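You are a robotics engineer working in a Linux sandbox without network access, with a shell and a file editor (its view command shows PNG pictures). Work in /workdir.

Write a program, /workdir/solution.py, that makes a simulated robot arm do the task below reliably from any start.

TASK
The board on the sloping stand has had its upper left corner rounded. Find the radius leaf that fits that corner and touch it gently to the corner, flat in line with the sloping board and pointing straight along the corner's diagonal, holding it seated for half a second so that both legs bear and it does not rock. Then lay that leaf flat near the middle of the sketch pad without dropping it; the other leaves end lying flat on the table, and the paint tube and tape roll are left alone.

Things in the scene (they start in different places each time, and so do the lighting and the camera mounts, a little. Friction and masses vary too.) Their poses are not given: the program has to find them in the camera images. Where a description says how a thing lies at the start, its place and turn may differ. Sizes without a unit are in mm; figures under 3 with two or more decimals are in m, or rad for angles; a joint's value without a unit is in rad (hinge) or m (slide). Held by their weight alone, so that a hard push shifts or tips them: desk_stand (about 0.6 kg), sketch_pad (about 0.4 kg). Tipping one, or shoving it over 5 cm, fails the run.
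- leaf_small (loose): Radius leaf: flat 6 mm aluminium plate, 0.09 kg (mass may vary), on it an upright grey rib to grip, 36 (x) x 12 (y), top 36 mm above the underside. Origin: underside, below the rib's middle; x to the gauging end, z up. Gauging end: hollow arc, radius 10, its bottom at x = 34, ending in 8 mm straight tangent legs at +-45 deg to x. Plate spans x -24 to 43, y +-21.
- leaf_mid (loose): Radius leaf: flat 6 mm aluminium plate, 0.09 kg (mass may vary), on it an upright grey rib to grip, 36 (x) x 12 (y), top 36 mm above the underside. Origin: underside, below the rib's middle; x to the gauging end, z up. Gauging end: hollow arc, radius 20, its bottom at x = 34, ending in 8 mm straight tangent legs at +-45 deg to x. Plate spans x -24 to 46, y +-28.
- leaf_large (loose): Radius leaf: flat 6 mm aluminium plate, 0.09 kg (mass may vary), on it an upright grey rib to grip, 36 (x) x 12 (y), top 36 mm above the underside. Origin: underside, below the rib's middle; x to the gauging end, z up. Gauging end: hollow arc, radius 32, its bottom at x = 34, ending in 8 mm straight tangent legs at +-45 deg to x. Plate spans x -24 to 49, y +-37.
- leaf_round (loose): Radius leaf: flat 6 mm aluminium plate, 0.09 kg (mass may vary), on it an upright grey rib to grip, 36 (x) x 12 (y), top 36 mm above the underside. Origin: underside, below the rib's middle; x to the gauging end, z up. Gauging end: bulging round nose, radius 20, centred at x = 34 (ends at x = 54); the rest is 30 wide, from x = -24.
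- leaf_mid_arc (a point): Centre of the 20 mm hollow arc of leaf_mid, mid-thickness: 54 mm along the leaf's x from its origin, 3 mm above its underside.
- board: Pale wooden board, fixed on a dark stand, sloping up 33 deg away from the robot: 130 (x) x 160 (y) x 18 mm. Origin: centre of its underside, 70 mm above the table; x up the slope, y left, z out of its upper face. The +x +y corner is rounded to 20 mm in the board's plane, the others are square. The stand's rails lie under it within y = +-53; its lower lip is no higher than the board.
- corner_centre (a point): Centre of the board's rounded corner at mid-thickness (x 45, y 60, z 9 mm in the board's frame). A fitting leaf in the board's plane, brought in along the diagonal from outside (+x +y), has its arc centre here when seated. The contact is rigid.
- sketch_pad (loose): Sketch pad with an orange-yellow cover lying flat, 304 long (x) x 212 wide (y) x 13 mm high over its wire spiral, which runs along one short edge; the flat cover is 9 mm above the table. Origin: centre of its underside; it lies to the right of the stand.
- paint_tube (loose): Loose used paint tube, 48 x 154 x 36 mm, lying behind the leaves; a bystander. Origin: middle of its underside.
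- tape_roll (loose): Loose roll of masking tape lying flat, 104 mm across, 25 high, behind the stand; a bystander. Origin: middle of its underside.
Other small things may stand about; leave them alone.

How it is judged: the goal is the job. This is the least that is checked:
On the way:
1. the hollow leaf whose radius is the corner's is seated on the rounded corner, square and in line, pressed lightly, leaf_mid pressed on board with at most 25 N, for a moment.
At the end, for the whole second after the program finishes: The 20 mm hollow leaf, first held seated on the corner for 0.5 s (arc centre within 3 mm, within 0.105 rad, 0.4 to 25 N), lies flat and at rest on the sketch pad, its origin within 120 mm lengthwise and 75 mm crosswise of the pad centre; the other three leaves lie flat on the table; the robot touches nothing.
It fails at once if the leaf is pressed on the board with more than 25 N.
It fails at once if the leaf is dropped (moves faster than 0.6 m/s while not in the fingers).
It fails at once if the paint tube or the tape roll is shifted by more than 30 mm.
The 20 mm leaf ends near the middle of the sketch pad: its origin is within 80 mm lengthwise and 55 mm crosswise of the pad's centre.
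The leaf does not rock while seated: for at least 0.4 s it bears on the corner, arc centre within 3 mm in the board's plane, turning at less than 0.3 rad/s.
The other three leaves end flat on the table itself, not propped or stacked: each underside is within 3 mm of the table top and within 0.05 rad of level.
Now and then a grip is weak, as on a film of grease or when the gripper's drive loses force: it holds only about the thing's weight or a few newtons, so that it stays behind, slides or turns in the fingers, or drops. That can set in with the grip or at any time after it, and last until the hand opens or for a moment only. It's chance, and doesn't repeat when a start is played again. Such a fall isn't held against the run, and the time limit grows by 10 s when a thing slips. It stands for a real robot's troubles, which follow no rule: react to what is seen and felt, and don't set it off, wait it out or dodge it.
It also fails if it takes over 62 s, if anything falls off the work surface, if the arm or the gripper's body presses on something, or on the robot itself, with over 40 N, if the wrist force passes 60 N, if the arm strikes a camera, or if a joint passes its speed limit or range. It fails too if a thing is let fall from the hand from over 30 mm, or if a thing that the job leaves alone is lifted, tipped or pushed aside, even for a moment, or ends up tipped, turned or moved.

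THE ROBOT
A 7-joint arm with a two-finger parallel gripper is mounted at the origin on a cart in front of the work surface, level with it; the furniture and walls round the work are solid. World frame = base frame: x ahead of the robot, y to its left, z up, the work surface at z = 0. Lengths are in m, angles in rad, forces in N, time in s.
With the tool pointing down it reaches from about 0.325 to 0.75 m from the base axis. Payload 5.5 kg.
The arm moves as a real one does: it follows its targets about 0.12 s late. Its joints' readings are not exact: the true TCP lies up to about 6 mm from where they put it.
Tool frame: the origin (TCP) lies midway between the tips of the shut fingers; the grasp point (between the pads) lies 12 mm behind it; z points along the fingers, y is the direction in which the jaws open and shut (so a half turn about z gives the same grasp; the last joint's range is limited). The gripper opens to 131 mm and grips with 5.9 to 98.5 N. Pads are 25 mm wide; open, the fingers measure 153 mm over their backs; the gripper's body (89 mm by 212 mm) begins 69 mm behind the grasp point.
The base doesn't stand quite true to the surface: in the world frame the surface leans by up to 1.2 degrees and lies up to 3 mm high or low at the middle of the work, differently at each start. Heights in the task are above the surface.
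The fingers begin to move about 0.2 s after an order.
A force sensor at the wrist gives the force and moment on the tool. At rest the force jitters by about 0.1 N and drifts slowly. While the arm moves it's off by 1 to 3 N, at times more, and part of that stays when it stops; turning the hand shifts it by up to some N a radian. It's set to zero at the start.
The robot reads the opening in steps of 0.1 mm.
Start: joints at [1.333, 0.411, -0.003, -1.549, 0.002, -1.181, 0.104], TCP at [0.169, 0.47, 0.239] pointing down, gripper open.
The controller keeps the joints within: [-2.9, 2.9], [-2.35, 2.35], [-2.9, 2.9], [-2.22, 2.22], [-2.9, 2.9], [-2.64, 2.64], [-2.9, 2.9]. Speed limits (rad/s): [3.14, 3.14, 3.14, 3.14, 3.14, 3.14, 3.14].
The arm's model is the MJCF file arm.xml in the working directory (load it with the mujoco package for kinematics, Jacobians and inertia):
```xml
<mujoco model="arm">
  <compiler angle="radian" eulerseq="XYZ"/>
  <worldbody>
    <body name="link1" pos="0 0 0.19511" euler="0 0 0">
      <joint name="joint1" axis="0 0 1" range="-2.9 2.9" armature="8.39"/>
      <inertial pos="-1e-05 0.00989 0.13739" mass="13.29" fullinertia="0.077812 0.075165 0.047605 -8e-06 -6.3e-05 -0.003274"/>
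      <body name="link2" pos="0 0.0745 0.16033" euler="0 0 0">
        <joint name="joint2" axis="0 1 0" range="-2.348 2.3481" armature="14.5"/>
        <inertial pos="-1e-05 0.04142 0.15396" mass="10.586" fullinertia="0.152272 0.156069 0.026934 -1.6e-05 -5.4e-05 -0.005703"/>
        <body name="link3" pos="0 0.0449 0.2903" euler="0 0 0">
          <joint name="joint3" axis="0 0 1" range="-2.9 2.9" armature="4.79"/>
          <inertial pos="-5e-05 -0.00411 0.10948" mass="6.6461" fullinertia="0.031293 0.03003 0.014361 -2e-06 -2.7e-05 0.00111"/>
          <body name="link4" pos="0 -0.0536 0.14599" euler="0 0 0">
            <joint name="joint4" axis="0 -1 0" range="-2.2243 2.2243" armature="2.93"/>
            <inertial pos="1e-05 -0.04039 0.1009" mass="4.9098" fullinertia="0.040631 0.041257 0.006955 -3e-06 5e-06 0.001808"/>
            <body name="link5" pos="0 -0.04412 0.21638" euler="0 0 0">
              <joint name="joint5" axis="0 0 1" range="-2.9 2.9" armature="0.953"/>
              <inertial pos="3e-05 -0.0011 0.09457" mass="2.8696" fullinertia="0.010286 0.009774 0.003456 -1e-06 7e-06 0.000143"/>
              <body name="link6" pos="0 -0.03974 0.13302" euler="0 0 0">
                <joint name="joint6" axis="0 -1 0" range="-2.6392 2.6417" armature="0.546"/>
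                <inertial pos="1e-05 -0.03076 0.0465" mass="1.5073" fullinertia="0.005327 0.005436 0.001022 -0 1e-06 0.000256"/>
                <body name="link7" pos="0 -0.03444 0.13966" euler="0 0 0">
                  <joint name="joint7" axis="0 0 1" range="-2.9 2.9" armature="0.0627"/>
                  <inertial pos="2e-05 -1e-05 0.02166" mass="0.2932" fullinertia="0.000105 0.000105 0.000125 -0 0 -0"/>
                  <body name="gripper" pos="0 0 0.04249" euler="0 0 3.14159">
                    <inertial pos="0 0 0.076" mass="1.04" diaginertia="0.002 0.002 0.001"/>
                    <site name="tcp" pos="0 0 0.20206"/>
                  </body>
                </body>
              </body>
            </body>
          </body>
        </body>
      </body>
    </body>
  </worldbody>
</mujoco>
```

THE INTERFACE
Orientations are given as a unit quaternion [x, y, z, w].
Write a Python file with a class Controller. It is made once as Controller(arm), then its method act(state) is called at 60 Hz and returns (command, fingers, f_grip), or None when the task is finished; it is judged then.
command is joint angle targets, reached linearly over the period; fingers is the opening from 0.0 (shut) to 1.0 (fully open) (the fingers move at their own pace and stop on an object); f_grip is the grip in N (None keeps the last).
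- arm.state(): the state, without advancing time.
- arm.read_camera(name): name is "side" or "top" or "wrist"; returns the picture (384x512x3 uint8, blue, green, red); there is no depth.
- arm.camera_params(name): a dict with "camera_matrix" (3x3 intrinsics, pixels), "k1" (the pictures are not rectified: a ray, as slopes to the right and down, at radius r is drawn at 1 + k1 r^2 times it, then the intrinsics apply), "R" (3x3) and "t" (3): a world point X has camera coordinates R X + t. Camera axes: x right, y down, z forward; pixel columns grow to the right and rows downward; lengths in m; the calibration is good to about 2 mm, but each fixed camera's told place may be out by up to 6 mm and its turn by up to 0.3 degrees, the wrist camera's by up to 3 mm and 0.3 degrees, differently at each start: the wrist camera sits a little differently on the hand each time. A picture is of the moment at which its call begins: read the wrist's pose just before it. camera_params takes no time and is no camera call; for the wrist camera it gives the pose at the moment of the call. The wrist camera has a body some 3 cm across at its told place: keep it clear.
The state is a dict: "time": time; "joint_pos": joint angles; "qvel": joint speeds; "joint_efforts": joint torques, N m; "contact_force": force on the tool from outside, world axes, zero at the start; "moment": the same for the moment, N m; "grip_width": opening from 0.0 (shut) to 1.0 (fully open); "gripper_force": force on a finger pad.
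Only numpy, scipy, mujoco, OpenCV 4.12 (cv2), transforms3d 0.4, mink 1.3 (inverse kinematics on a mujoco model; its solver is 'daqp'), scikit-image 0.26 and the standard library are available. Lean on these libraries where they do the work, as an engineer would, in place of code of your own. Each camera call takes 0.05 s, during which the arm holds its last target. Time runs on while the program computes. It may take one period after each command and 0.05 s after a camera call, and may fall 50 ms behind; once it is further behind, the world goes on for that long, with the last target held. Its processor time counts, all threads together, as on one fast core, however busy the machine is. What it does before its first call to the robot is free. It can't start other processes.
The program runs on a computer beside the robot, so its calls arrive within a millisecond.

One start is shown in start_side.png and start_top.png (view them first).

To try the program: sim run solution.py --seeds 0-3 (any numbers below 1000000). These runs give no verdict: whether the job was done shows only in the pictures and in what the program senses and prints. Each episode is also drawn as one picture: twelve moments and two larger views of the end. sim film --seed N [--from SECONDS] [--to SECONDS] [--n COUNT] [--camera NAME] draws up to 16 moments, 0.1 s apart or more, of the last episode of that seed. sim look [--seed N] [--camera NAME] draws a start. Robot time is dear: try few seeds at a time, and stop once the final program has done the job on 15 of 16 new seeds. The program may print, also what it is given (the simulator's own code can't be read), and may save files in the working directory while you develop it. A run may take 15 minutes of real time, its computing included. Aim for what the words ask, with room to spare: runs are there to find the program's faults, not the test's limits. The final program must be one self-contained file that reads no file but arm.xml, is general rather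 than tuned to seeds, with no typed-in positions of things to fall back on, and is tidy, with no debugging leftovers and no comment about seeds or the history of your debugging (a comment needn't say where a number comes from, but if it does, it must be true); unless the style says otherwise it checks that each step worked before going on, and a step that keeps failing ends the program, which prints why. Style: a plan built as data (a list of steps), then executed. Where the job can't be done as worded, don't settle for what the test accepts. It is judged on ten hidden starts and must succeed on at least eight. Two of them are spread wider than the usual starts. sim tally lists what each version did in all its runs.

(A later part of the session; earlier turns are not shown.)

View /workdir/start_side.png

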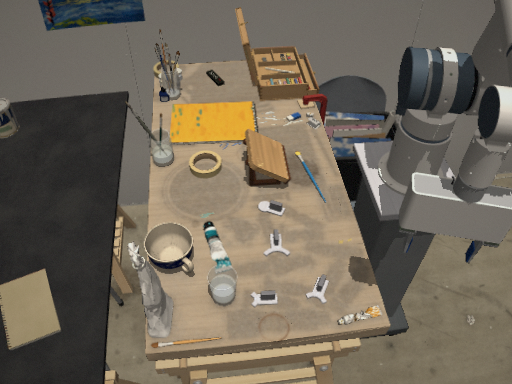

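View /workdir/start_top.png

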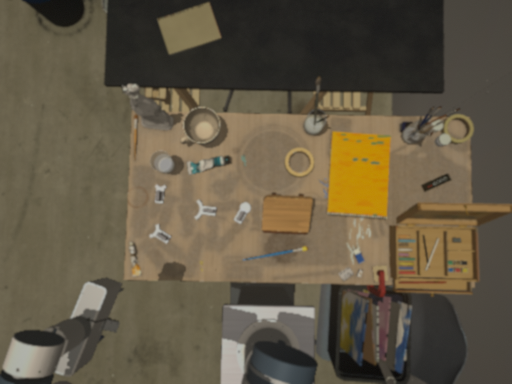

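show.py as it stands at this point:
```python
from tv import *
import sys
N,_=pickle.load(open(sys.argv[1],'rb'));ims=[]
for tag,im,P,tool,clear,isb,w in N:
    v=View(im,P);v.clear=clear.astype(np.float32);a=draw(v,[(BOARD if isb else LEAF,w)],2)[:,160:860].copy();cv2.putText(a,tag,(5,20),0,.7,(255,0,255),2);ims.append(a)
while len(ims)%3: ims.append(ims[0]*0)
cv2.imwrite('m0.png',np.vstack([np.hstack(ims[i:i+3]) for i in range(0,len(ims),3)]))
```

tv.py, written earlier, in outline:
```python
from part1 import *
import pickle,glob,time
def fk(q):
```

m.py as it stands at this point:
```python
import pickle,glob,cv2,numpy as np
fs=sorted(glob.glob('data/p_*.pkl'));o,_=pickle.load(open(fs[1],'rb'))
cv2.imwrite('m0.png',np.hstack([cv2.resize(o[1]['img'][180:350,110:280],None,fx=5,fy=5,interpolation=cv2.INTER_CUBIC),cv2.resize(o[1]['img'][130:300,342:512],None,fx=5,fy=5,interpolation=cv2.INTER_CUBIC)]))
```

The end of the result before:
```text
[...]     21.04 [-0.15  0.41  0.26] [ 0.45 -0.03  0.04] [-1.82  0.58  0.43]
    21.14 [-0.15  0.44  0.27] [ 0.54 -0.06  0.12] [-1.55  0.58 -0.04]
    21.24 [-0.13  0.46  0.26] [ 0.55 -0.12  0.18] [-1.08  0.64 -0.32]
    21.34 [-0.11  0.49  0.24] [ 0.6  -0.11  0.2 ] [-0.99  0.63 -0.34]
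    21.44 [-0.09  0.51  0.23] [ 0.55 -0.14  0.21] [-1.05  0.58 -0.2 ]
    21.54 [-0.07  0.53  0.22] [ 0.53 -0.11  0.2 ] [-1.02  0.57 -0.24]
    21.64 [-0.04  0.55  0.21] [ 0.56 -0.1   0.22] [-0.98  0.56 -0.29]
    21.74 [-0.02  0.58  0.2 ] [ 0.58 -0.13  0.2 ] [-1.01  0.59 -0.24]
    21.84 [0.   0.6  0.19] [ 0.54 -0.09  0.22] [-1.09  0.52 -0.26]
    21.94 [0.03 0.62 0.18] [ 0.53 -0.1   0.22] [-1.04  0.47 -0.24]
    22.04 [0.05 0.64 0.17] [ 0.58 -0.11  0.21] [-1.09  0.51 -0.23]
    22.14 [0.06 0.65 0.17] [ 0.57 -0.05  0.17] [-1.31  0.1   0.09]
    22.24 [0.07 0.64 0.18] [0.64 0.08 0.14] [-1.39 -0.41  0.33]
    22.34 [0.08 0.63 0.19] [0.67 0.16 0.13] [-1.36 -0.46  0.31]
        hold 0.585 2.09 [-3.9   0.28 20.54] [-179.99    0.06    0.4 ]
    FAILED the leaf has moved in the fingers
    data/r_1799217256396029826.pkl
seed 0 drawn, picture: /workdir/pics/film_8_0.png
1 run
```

```bash
cd /workdir; python show.py $(ls data/r_*|tail -1); python - <<'E'
import pickle,glob,numpy as np
np.set_printoptions(precision=2,suppress=True,linewidth=190)
_,L=pickle.load(open(sorted(glob.glob('data/r_*'))[-1],'rb'))
for st,q in L[::10]:
    if st['time']>15.5 or 5.8<st['time']<9.5: print('%.2f'%st['time'],(q-st['joint_pos'])*1e3,st['contact_force'],st['moment'],'%.1f %.1f'%(st['gripper_force'],st['grip_width']*131))
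print(q)
E
```

View /workdir/m0.png

View /workdir/pics/film_8_0.png

```text
5.96 [ 0.27 -0.67 -0.7  -0.73  0.    0.37  1.17] [-1.82 -0.92 -0.13] [-0.05  0.07 -0.01] 0.0 44.1
6.12 [-0.61  7.59 -0.43 -2.28 -0.18  9.18  0.71] [-1.96 -0.92  0.1 ] [-0.05  0.08 -0.01] 0.0 44.1
6.29 [-2.94 23.34 -0.18 -5.04 -0.98 23.11  0.38] [-2.47 -1.65  1.24] [-0.04  0.06 -0.01] 0.0 44.1
6.46 [-5.43 20.44 -0.45 -2.95 -0.88 23.17  0.36] [-2.09 -1.05 -0.51] [-0.03  0.09 -0.01] 0.0 44.1
6.62 [-2.73  6.38 -0.44 -0.68 -0.42  9.39  0.15] [-2.1  -1.06 -0.4 ] [-0.05  0.07 -0.01] 0.0 44.1
6.79 [-0.7  -0.38 -0.26 -0.11 -0.01  0.76  0.14] [-1.91 -0.93 -0.3 ] [-0.03  0.08 -0.01] 0.0 44.1
6.96 [-0.29 -0.32  0.39 -0.13  0.08  0.08  0.14] [-2.12 -0.91 -0.07] [-0.05  0.08 -0.01] 0.0 44.1
7.12 [-0.1  -0.28  0.38 -0.2   0.09  0.07 -0.25] [-2.09 -0.93  0.04] [-0.04  0.08 -0.01] 0.0 26.0
7.29 [-0.06 -0.08  0.43 -0.39  0.13  0.05 -0.22] [-2.07 -0.6   1.13] [ 0.03  0.1  -0.01] 40.0 11.8
7.51 [-0.11 -6.89  0.62  1.29  0.49 -8.36 -0.54] [-2.06 -0.65  1.78] [ 0.06  0.11 -0.01] 40.0 11.8
7.67 [ -0.2  -20.42   1.16   7.28   1.32 -18.88  -1.25] [-3.29 -1.54 -2.41] [-0.12  0.16  0.  ] 40.0 11.8
7.84 [-0.21 -4.95  1.71  4.88  1.8  -6.44 -1.46] [-1.55 -0.81 -0.13] [-0.05  0.05 -0.01] 40.0 11.8
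8.01 [-0.07 -0.05  1.58  1.72  1.74 -0.92 -1.49] [-1.91 -1.13 -1.13] [-0.04  0.06 -0.01] 40.0 11.8
8.22 [-0.11 -5.98  1.9   2.59  2.   -7.78 -0.72] [-1.75 -0.88 -0.94] [-0.02  0.05  0.  ] 40.0 11.8
8.39 [ -1.11 -34.73   3.78  14.44   1.89 -43.68  -1.03] [-1.97 -1.32 -1.94] [-0.05  0.08 -0.01] 40.0 11.8
8.56 [ -2.59 -47.07   5.97  28.99   1.47 -72.85  -0.69] [-1.86 -1.77 -1.97] [-0.03  0.06 -0.01] 40.0 11.8
8.72 [ -3.14 -31.45   7.32  30.     0.5  -62.76   0.1 ] [-0.66 -0.88  0.51] [-0.05  0.06 -0.01] 40.0 11.8
8.89 [ -1.29  -5.83   4.55  10.66   0.1  -21.79   0.48] [-2.09 -1.67  0.33] [-0.04  0.06 -0.  ] 40.0 11.8
9.06 [ 0.16  1.26  0.99  1.27  0.05 -1.69  1.92] [-2.2  -1.12 -1.02] [-0.03  0.07 -0.  ] 40.0 11.8
9.22 [ 2.63  0.64 -2.9  -0.36  1.69  1.65 16.03] [-2.08 -1.24 -1.4 ] [-0.06  0.07 -0.01] 40.0 11.8
9.39 [  9.41  -1.21 -12.83  -5.42   4.01   7.44  40.75] [-2.08 -1.1  -0.84] [-0.06  0.04 -0.01] 40.0 11.8
15.66 [-3.62 -5.13  2.2  -5.94  0.95  6.07 -2.41] [-0.75 -3.08 -1.96] [ 0.03  0.88 -0.07] 40.0 11.8
15.82 [-3.15 -1.04  0.06 -0.21  0.09  0.4  -0.19] [-1.05 -2.52 -1.49] [ 0.03  0.84 -0.05] 40.0 11.8
15.99 [-1.34 -0.44  0.02 -0.16 -0.01  0.02  0.03] [-1.34 -2.61 -1.35] [ 0.03  0.85 -0.06] 40.0 11.8
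16.16 [-0.37 -0.15  0.07 -0.18  0.03  0.    0.02] [-1.23 -2.5  -1.48] [ 0.04  0.85 -0.06] 40.0 11.8
16.32 [-0.07 -0.08  0.02 -0.19 -0.02 -0.    0.05] [-1.29 -2.63 -1.43] [ 0.03  0.86 -0.06] 40.0 11.8
16.49 [-0.06 -0.11  0.13 -0.46  0.1   0.21 -0.1 ] [-1.25 -2.67 -1.44] [ 0.03  0.85 -0.07] 40.0 11.8
16.66 [-0.06 -0.2   0.42 -0.15  0.07  0.62 -0.36] [-1.34 -2.6  -1.43] [ 0.02  0.86 -0.06] 40.0 11.8
16.82 [-0.07 -0.17  0.42 -0.39  0.08  0.43 -0.18] [-1.12 -2.63 -1.38] [ 0.02  0.85 -0.08] 40.0 11.8
16.99 [-0.12 -0.21 -0.04 -0.55  0.12  0.46 -0.03] [-1.19 -2.84 -1.44] [ 0.03  0.85 -0.07] 40.0 11.8
17.16 [-0.15 -0.15  0.25 -0.49  0.12  0.47 -0.3 ] [-1.31 -2.61 -1.27] [ 0.02  0.85 -0.06] 40.0 11.8
17.32 [-0.11 -0.16  0.57 -0.56  0.12  0.49 -0.08] [-1.31 -2.7  -1.58] [ 0.02  0.85 -0.06] 40.0 11.8
17.49 [-0.17 -0.2  -0.14 -0.56  0.11  0.52 -0.35] [-1.25 -2.83 -1.63] [ 0.03  0.85 -0.06] 40.0 11.8
17.66 [-0.1  -0.16  0.16 -0.54  0.09  0.48 -0.24] [-1.41 -2.74 -1.58] [ 0.02  0.85 -0.07] 40.0 11.8
17.82 [-0.12 -0.17  0.41 -0.58  0.1   0.5  -0.07] [-1.21 -2.86 -1.53] [ 0.03  0.86 -0.07] 40.0 11.8
17.99 [-0.04 -0.13  0.27 -0.49  0.09  0.46 -0.29] [-1.4  -2.65 -1.51] [ 0.02  0.85 -0.07] 40.0 11.8
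18.16 [-0.11 -0.15  0.05 -0.61  0.1   0.34 -0.12] [-0.95 -2.77 -1.34] [ 0.02  0.76 -0.04] 40.0 11.8
18.32 [-0.14 -0.12  0.37 -0.66  0.15  0.25 -0.24] [-0.62 -2.8  -1.07] [ 0.    0.7  -0.04] 40.0 11.8
18.49 [-0.14 -0.06  0.43 -0.48  0.07 -0.12 -0.05] [-0.36 -2.67 -0.84] [0.04 0.59 0.  ] 40.0 11.8
18.66 [-0.12 -0.03 -0.04 -0.35  0.03 -0.38 -0.06] [ 0.1  -2.8  -0.73] [-0.03  0.46  0.  ] 40.0 11.8
18.82 [-0.2  -0.04 -0.12 -0.24 -0.06 -0.44  0.08] [ 0.07 -2.33 -0.61] [0.09 0.45 0.06] 40.0 11.8
18.99 [-0.19  0.   -0.07 -0.26 -0.07 -0.49  0.01] [ 0.1  -2.16 -0.69] [0.16 0.44 0.09] 40.0 11.8
19.16 [-0.15  0.01 -0.1  -0.11 -0.12 -0.49 -0.13] [-0.1  -1.75 -0.4 ] [0.23 0.47 0.11] 40.0 11.8
19.32 [-0.01  0.01 -0.22 -0.07 -0.23 -0.57 -0.13] [ 0.01 -1.51 -0.55] [0.26 0.47 0.13] 40.0 11.8
19.49 [ 0.03  0.02 -0.29 -0.02 -0.22 -0.68 -0.1 ] [ 0.1  -1.74 -0.45] [0.26 0.46 0.13] 40.0 11.8
19.66 [ 0.06 -0.01 -0.35  0.04 -0.22 -0.74 -0.07] [-0.06 -1.49 -0.45] [0.26 0.46 0.12] 40.0 11.8
19.82 [ 0.15 -0.02 -0.4   0.11 -0.2  -0.85 -0.03] [-0.06 -1.57 -0.45] [0.25 0.46 0.14] 40.0 11.8
19.99 [ 0.21 -0.05 -0.5   0.17 -0.22 -0.94 -0.01] [ 0.12 -1.56 -0.46] [0.26 0.45 0.12] 40.0 11.8
20.16 [ 0.25 -0.01 -0.53  0.2  -0.22 -1.02  0.05] [ 0.11 -1.54 -0.49] [0.26 0.45 0.14] 40.0 11.8
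20.32 [ 0.32 -0.04 -0.65  0.28 -0.27 -1.21  0.05] [ 0.11 -1.55 -0.46] [0.26 0.46 0.12] 40.0 11.8
20.49 [ 0.38 -0.06 -0.63  0.38 -0.33 -0.38  0.17] [ 0.   -2.06 -0.34] [0.16 0.42 0.08] 40.0 11.8
20.66 [ 0.33 -0.15 -0.75  0.4  -0.38 -0.32  0.13] [ 0.21 -2.05 -0.32] [0.16 0.39 0.09] 40.0 11.8
20.82 [ 0.29 -0.22 -0.75  0.42 -0.44 -0.24  0.09] [ 0.25 -2.15 -0.11] [0.15 0.38 0.09] 40.0 11.8
20.99 [ 0.21 -0.31 -0.83  0.52 -0.52 -0.14  0.11] [ 0.19 -2.14 -0.16] [0.14 0.39 0.09] 40.0 11.8
21.16 [ 0.17  0.11 -0.78  0.78 -0.63  0.32 -0.01] [ 0.02 -2.49 -1.05] [0.1  0.54 0.04] 40.0 11.8
21.32 [-0.03  0.29 -0.68  0.68 -0.66  0.63 -0.1 ] [-0.   -2.66 -1.21] [0.05 0.57 0.01] 40.0 11.8
21.49 [-0.29  0.2  -0.54  0.61 -0.74  0.76 -0.2 ] [-0.16 -2.53 -1.08] [0.04 0.57 0.01] 40.0 11.8
21.66 [-0.45  0.12 -0.42  0.5  -0.72  0.92 -0.36] [-0.14 -2.54 -1.12] [0.05 0.57 0.01] 40.0 11.8
21.82 [-0.66  0.02 -0.29  0.38 -0.79  1.07 -0.14] [-0.02 -2.5  -1.1 ] [0.07 0.58 0.01] 40.0 11.8
21.99 [-0.89 -0.01 -0.17  0.27 -0.83  1.16 -0.24] [-0.06 -2.51 -1.04] [0.06 0.58 0.  ] 40.0 11.8
22.16 [-0.64 -0.11 -0.17  0.16 -0.88  1.24 -0.45] [-0.56 -1.46 -0.83] [0.28 0.62 0.1 ] 40.0 11.8
22.32 [-0.06 -0.05 -0.3   0.11 -0.85  1.3  -0.06] [-0.7  -1.48 -0.8 ] [0.28 0.68 0.09] 40.0 11.8
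[ 1.03  0.68 -0.66 -2.05  0.41 -0.08  2.74]
```

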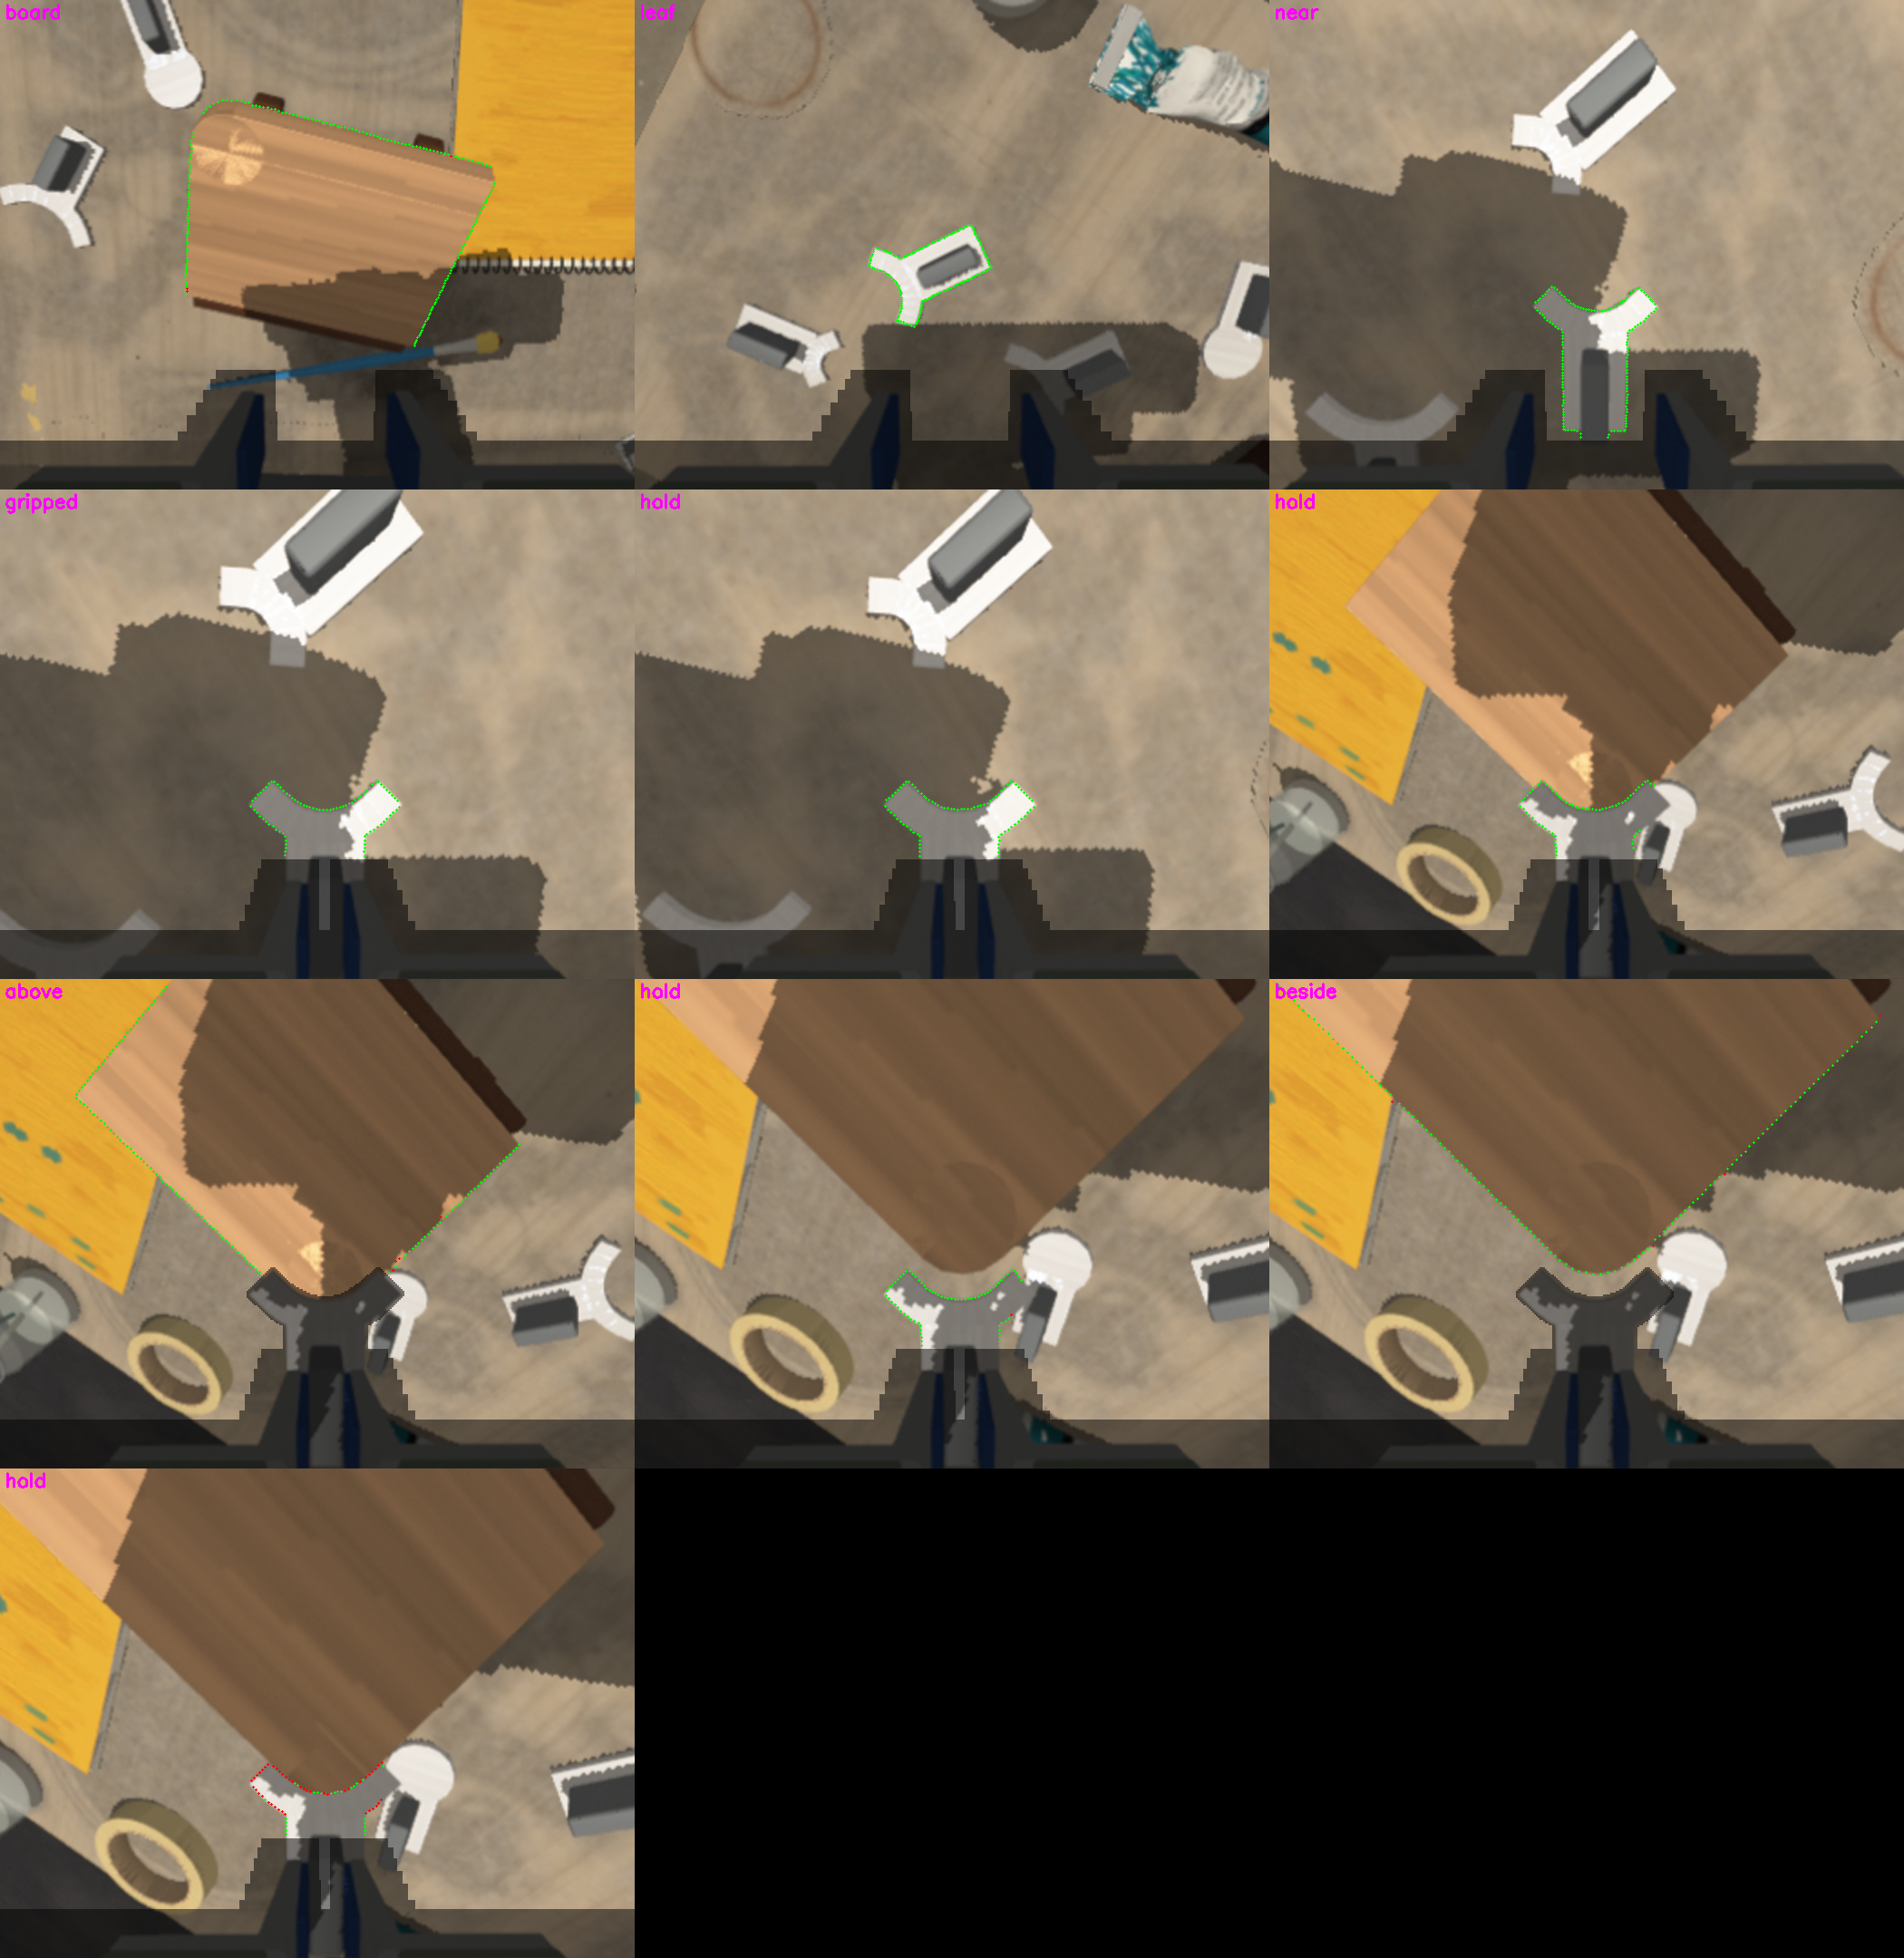

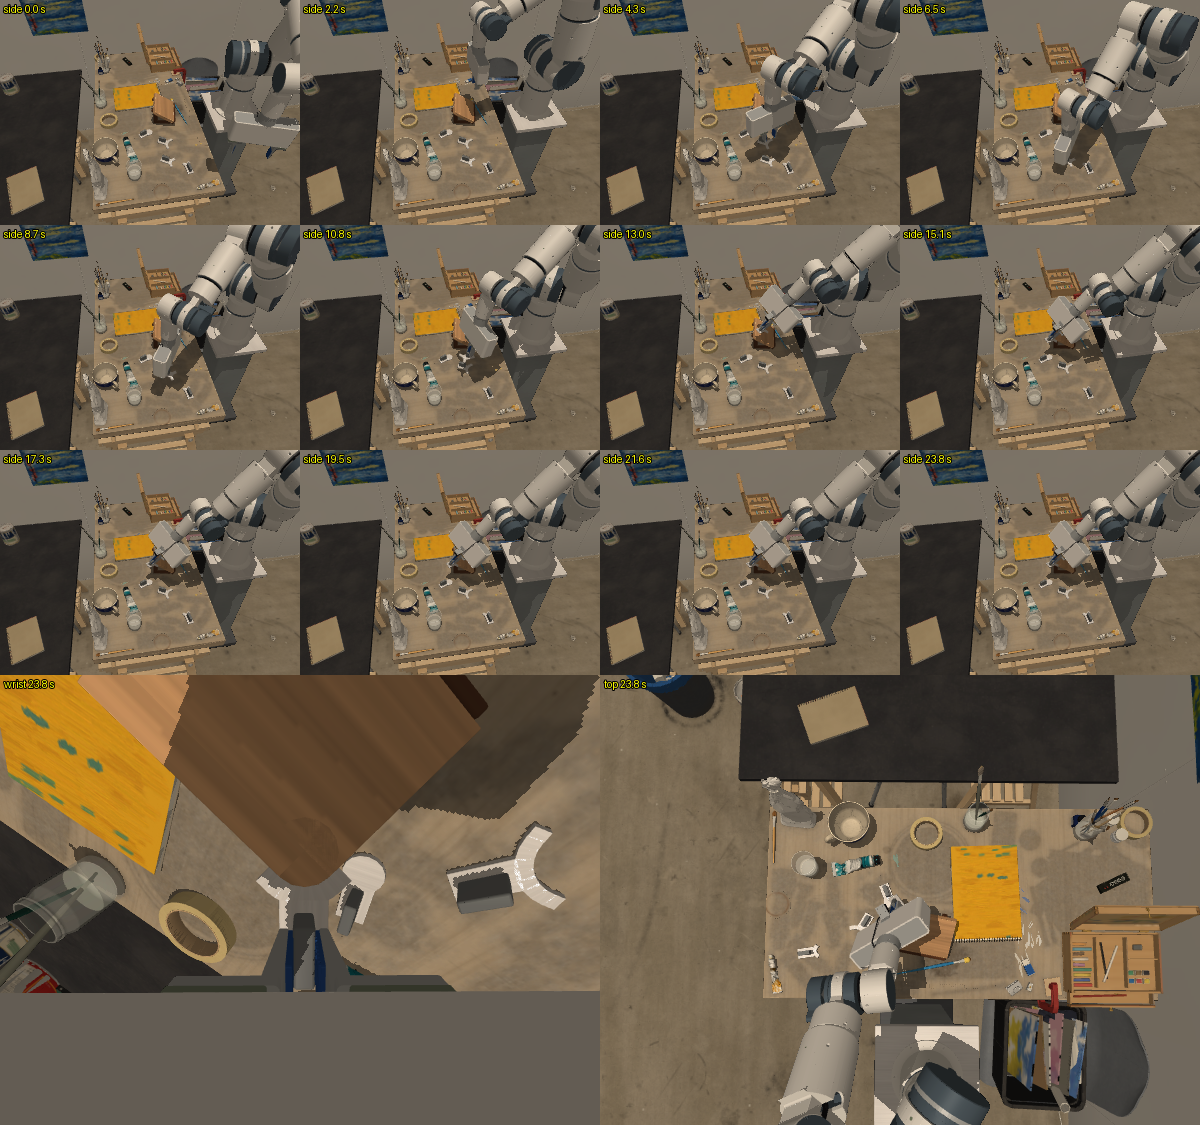

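```bash
cd /workdir; cat > c.py <<'E'
from tv import *
N,_=pickle.load(open(sorted(glob.glob('data/r_*'))[-1],'rb'))
tag,im,P,tool,clear,isb,B=N[-2]; held=np.linalg.inv(N[-3][3])@N[-3][6]
tag,im,P,tool,clear,isb,w=N[-1]
v=View(im,P,tool,.012);v.hide(LEAF,tool@held)
f=fit_outline([v],BOARD,B,(0.002, 0.002, 0.0002, 0.001, 0.001, 0.01), False,(4, 2, 2), CORNER)
print(f.support,between(B@CORNER,f.pose@CORNER),between(f.pose@CORNER,tool@held@ARC_CENTRE))
v=View(im,P,tool,.012);v.hide(BOARD,f.pose)
g=fit_outline([v],LEAF,tool@held,(0.002, 0.001, 0.001, 0.003, 0.003, 0.01),True);print(g.support,between(tool@held,g.pose))
# glass height from two wrist views and the side view
fs=sorted(glob.glob('data/p_*.pkl'));o,_=pickle.load(open(fs[1],'rb'))
def ray(P,u):
    s=(np.array(u)-P['camera_matrix'][:2,2])/P['camera_matrix'][0,0];r=s.copy()
    for i in range(9): r=s/(1+P['k1']*r@r) if 0 else s/(1+P['k1']*(r@r))
    d=P['R'].T@np.r_[r,1];return -P['R'].T@P['t'],d/np.linalg.norm(d)
rs=[ray(o[1]['P'],(110+581/5-.4,180+537/5-.4)),ray(o[2]['P'],(146,17))]
A=sum(np.eye(3)-np.outer(d,d) for c,d in rs);print('glass rim',np.linalg.solve(A,sum((np.eye(3)-np.outer(d,d))@c for c,d in rs)))
E
python c.py
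```

```text
0.9478260869565217 (array([ 0.0009,  0.0001, -0.    ]), array([0.    , 0.    , 0.0056])) (array([-0.0002,  0.0001,  0.0002]), array([-0.0008, -0.0014, -0.0056]))
0.7333333333333333 (array([ 0.0001, -0.0001, -0.    ]), array([ 0.0001, -0.    ,  0.0011]))
glass rim [0.6349 0.3782 0.1035]
```

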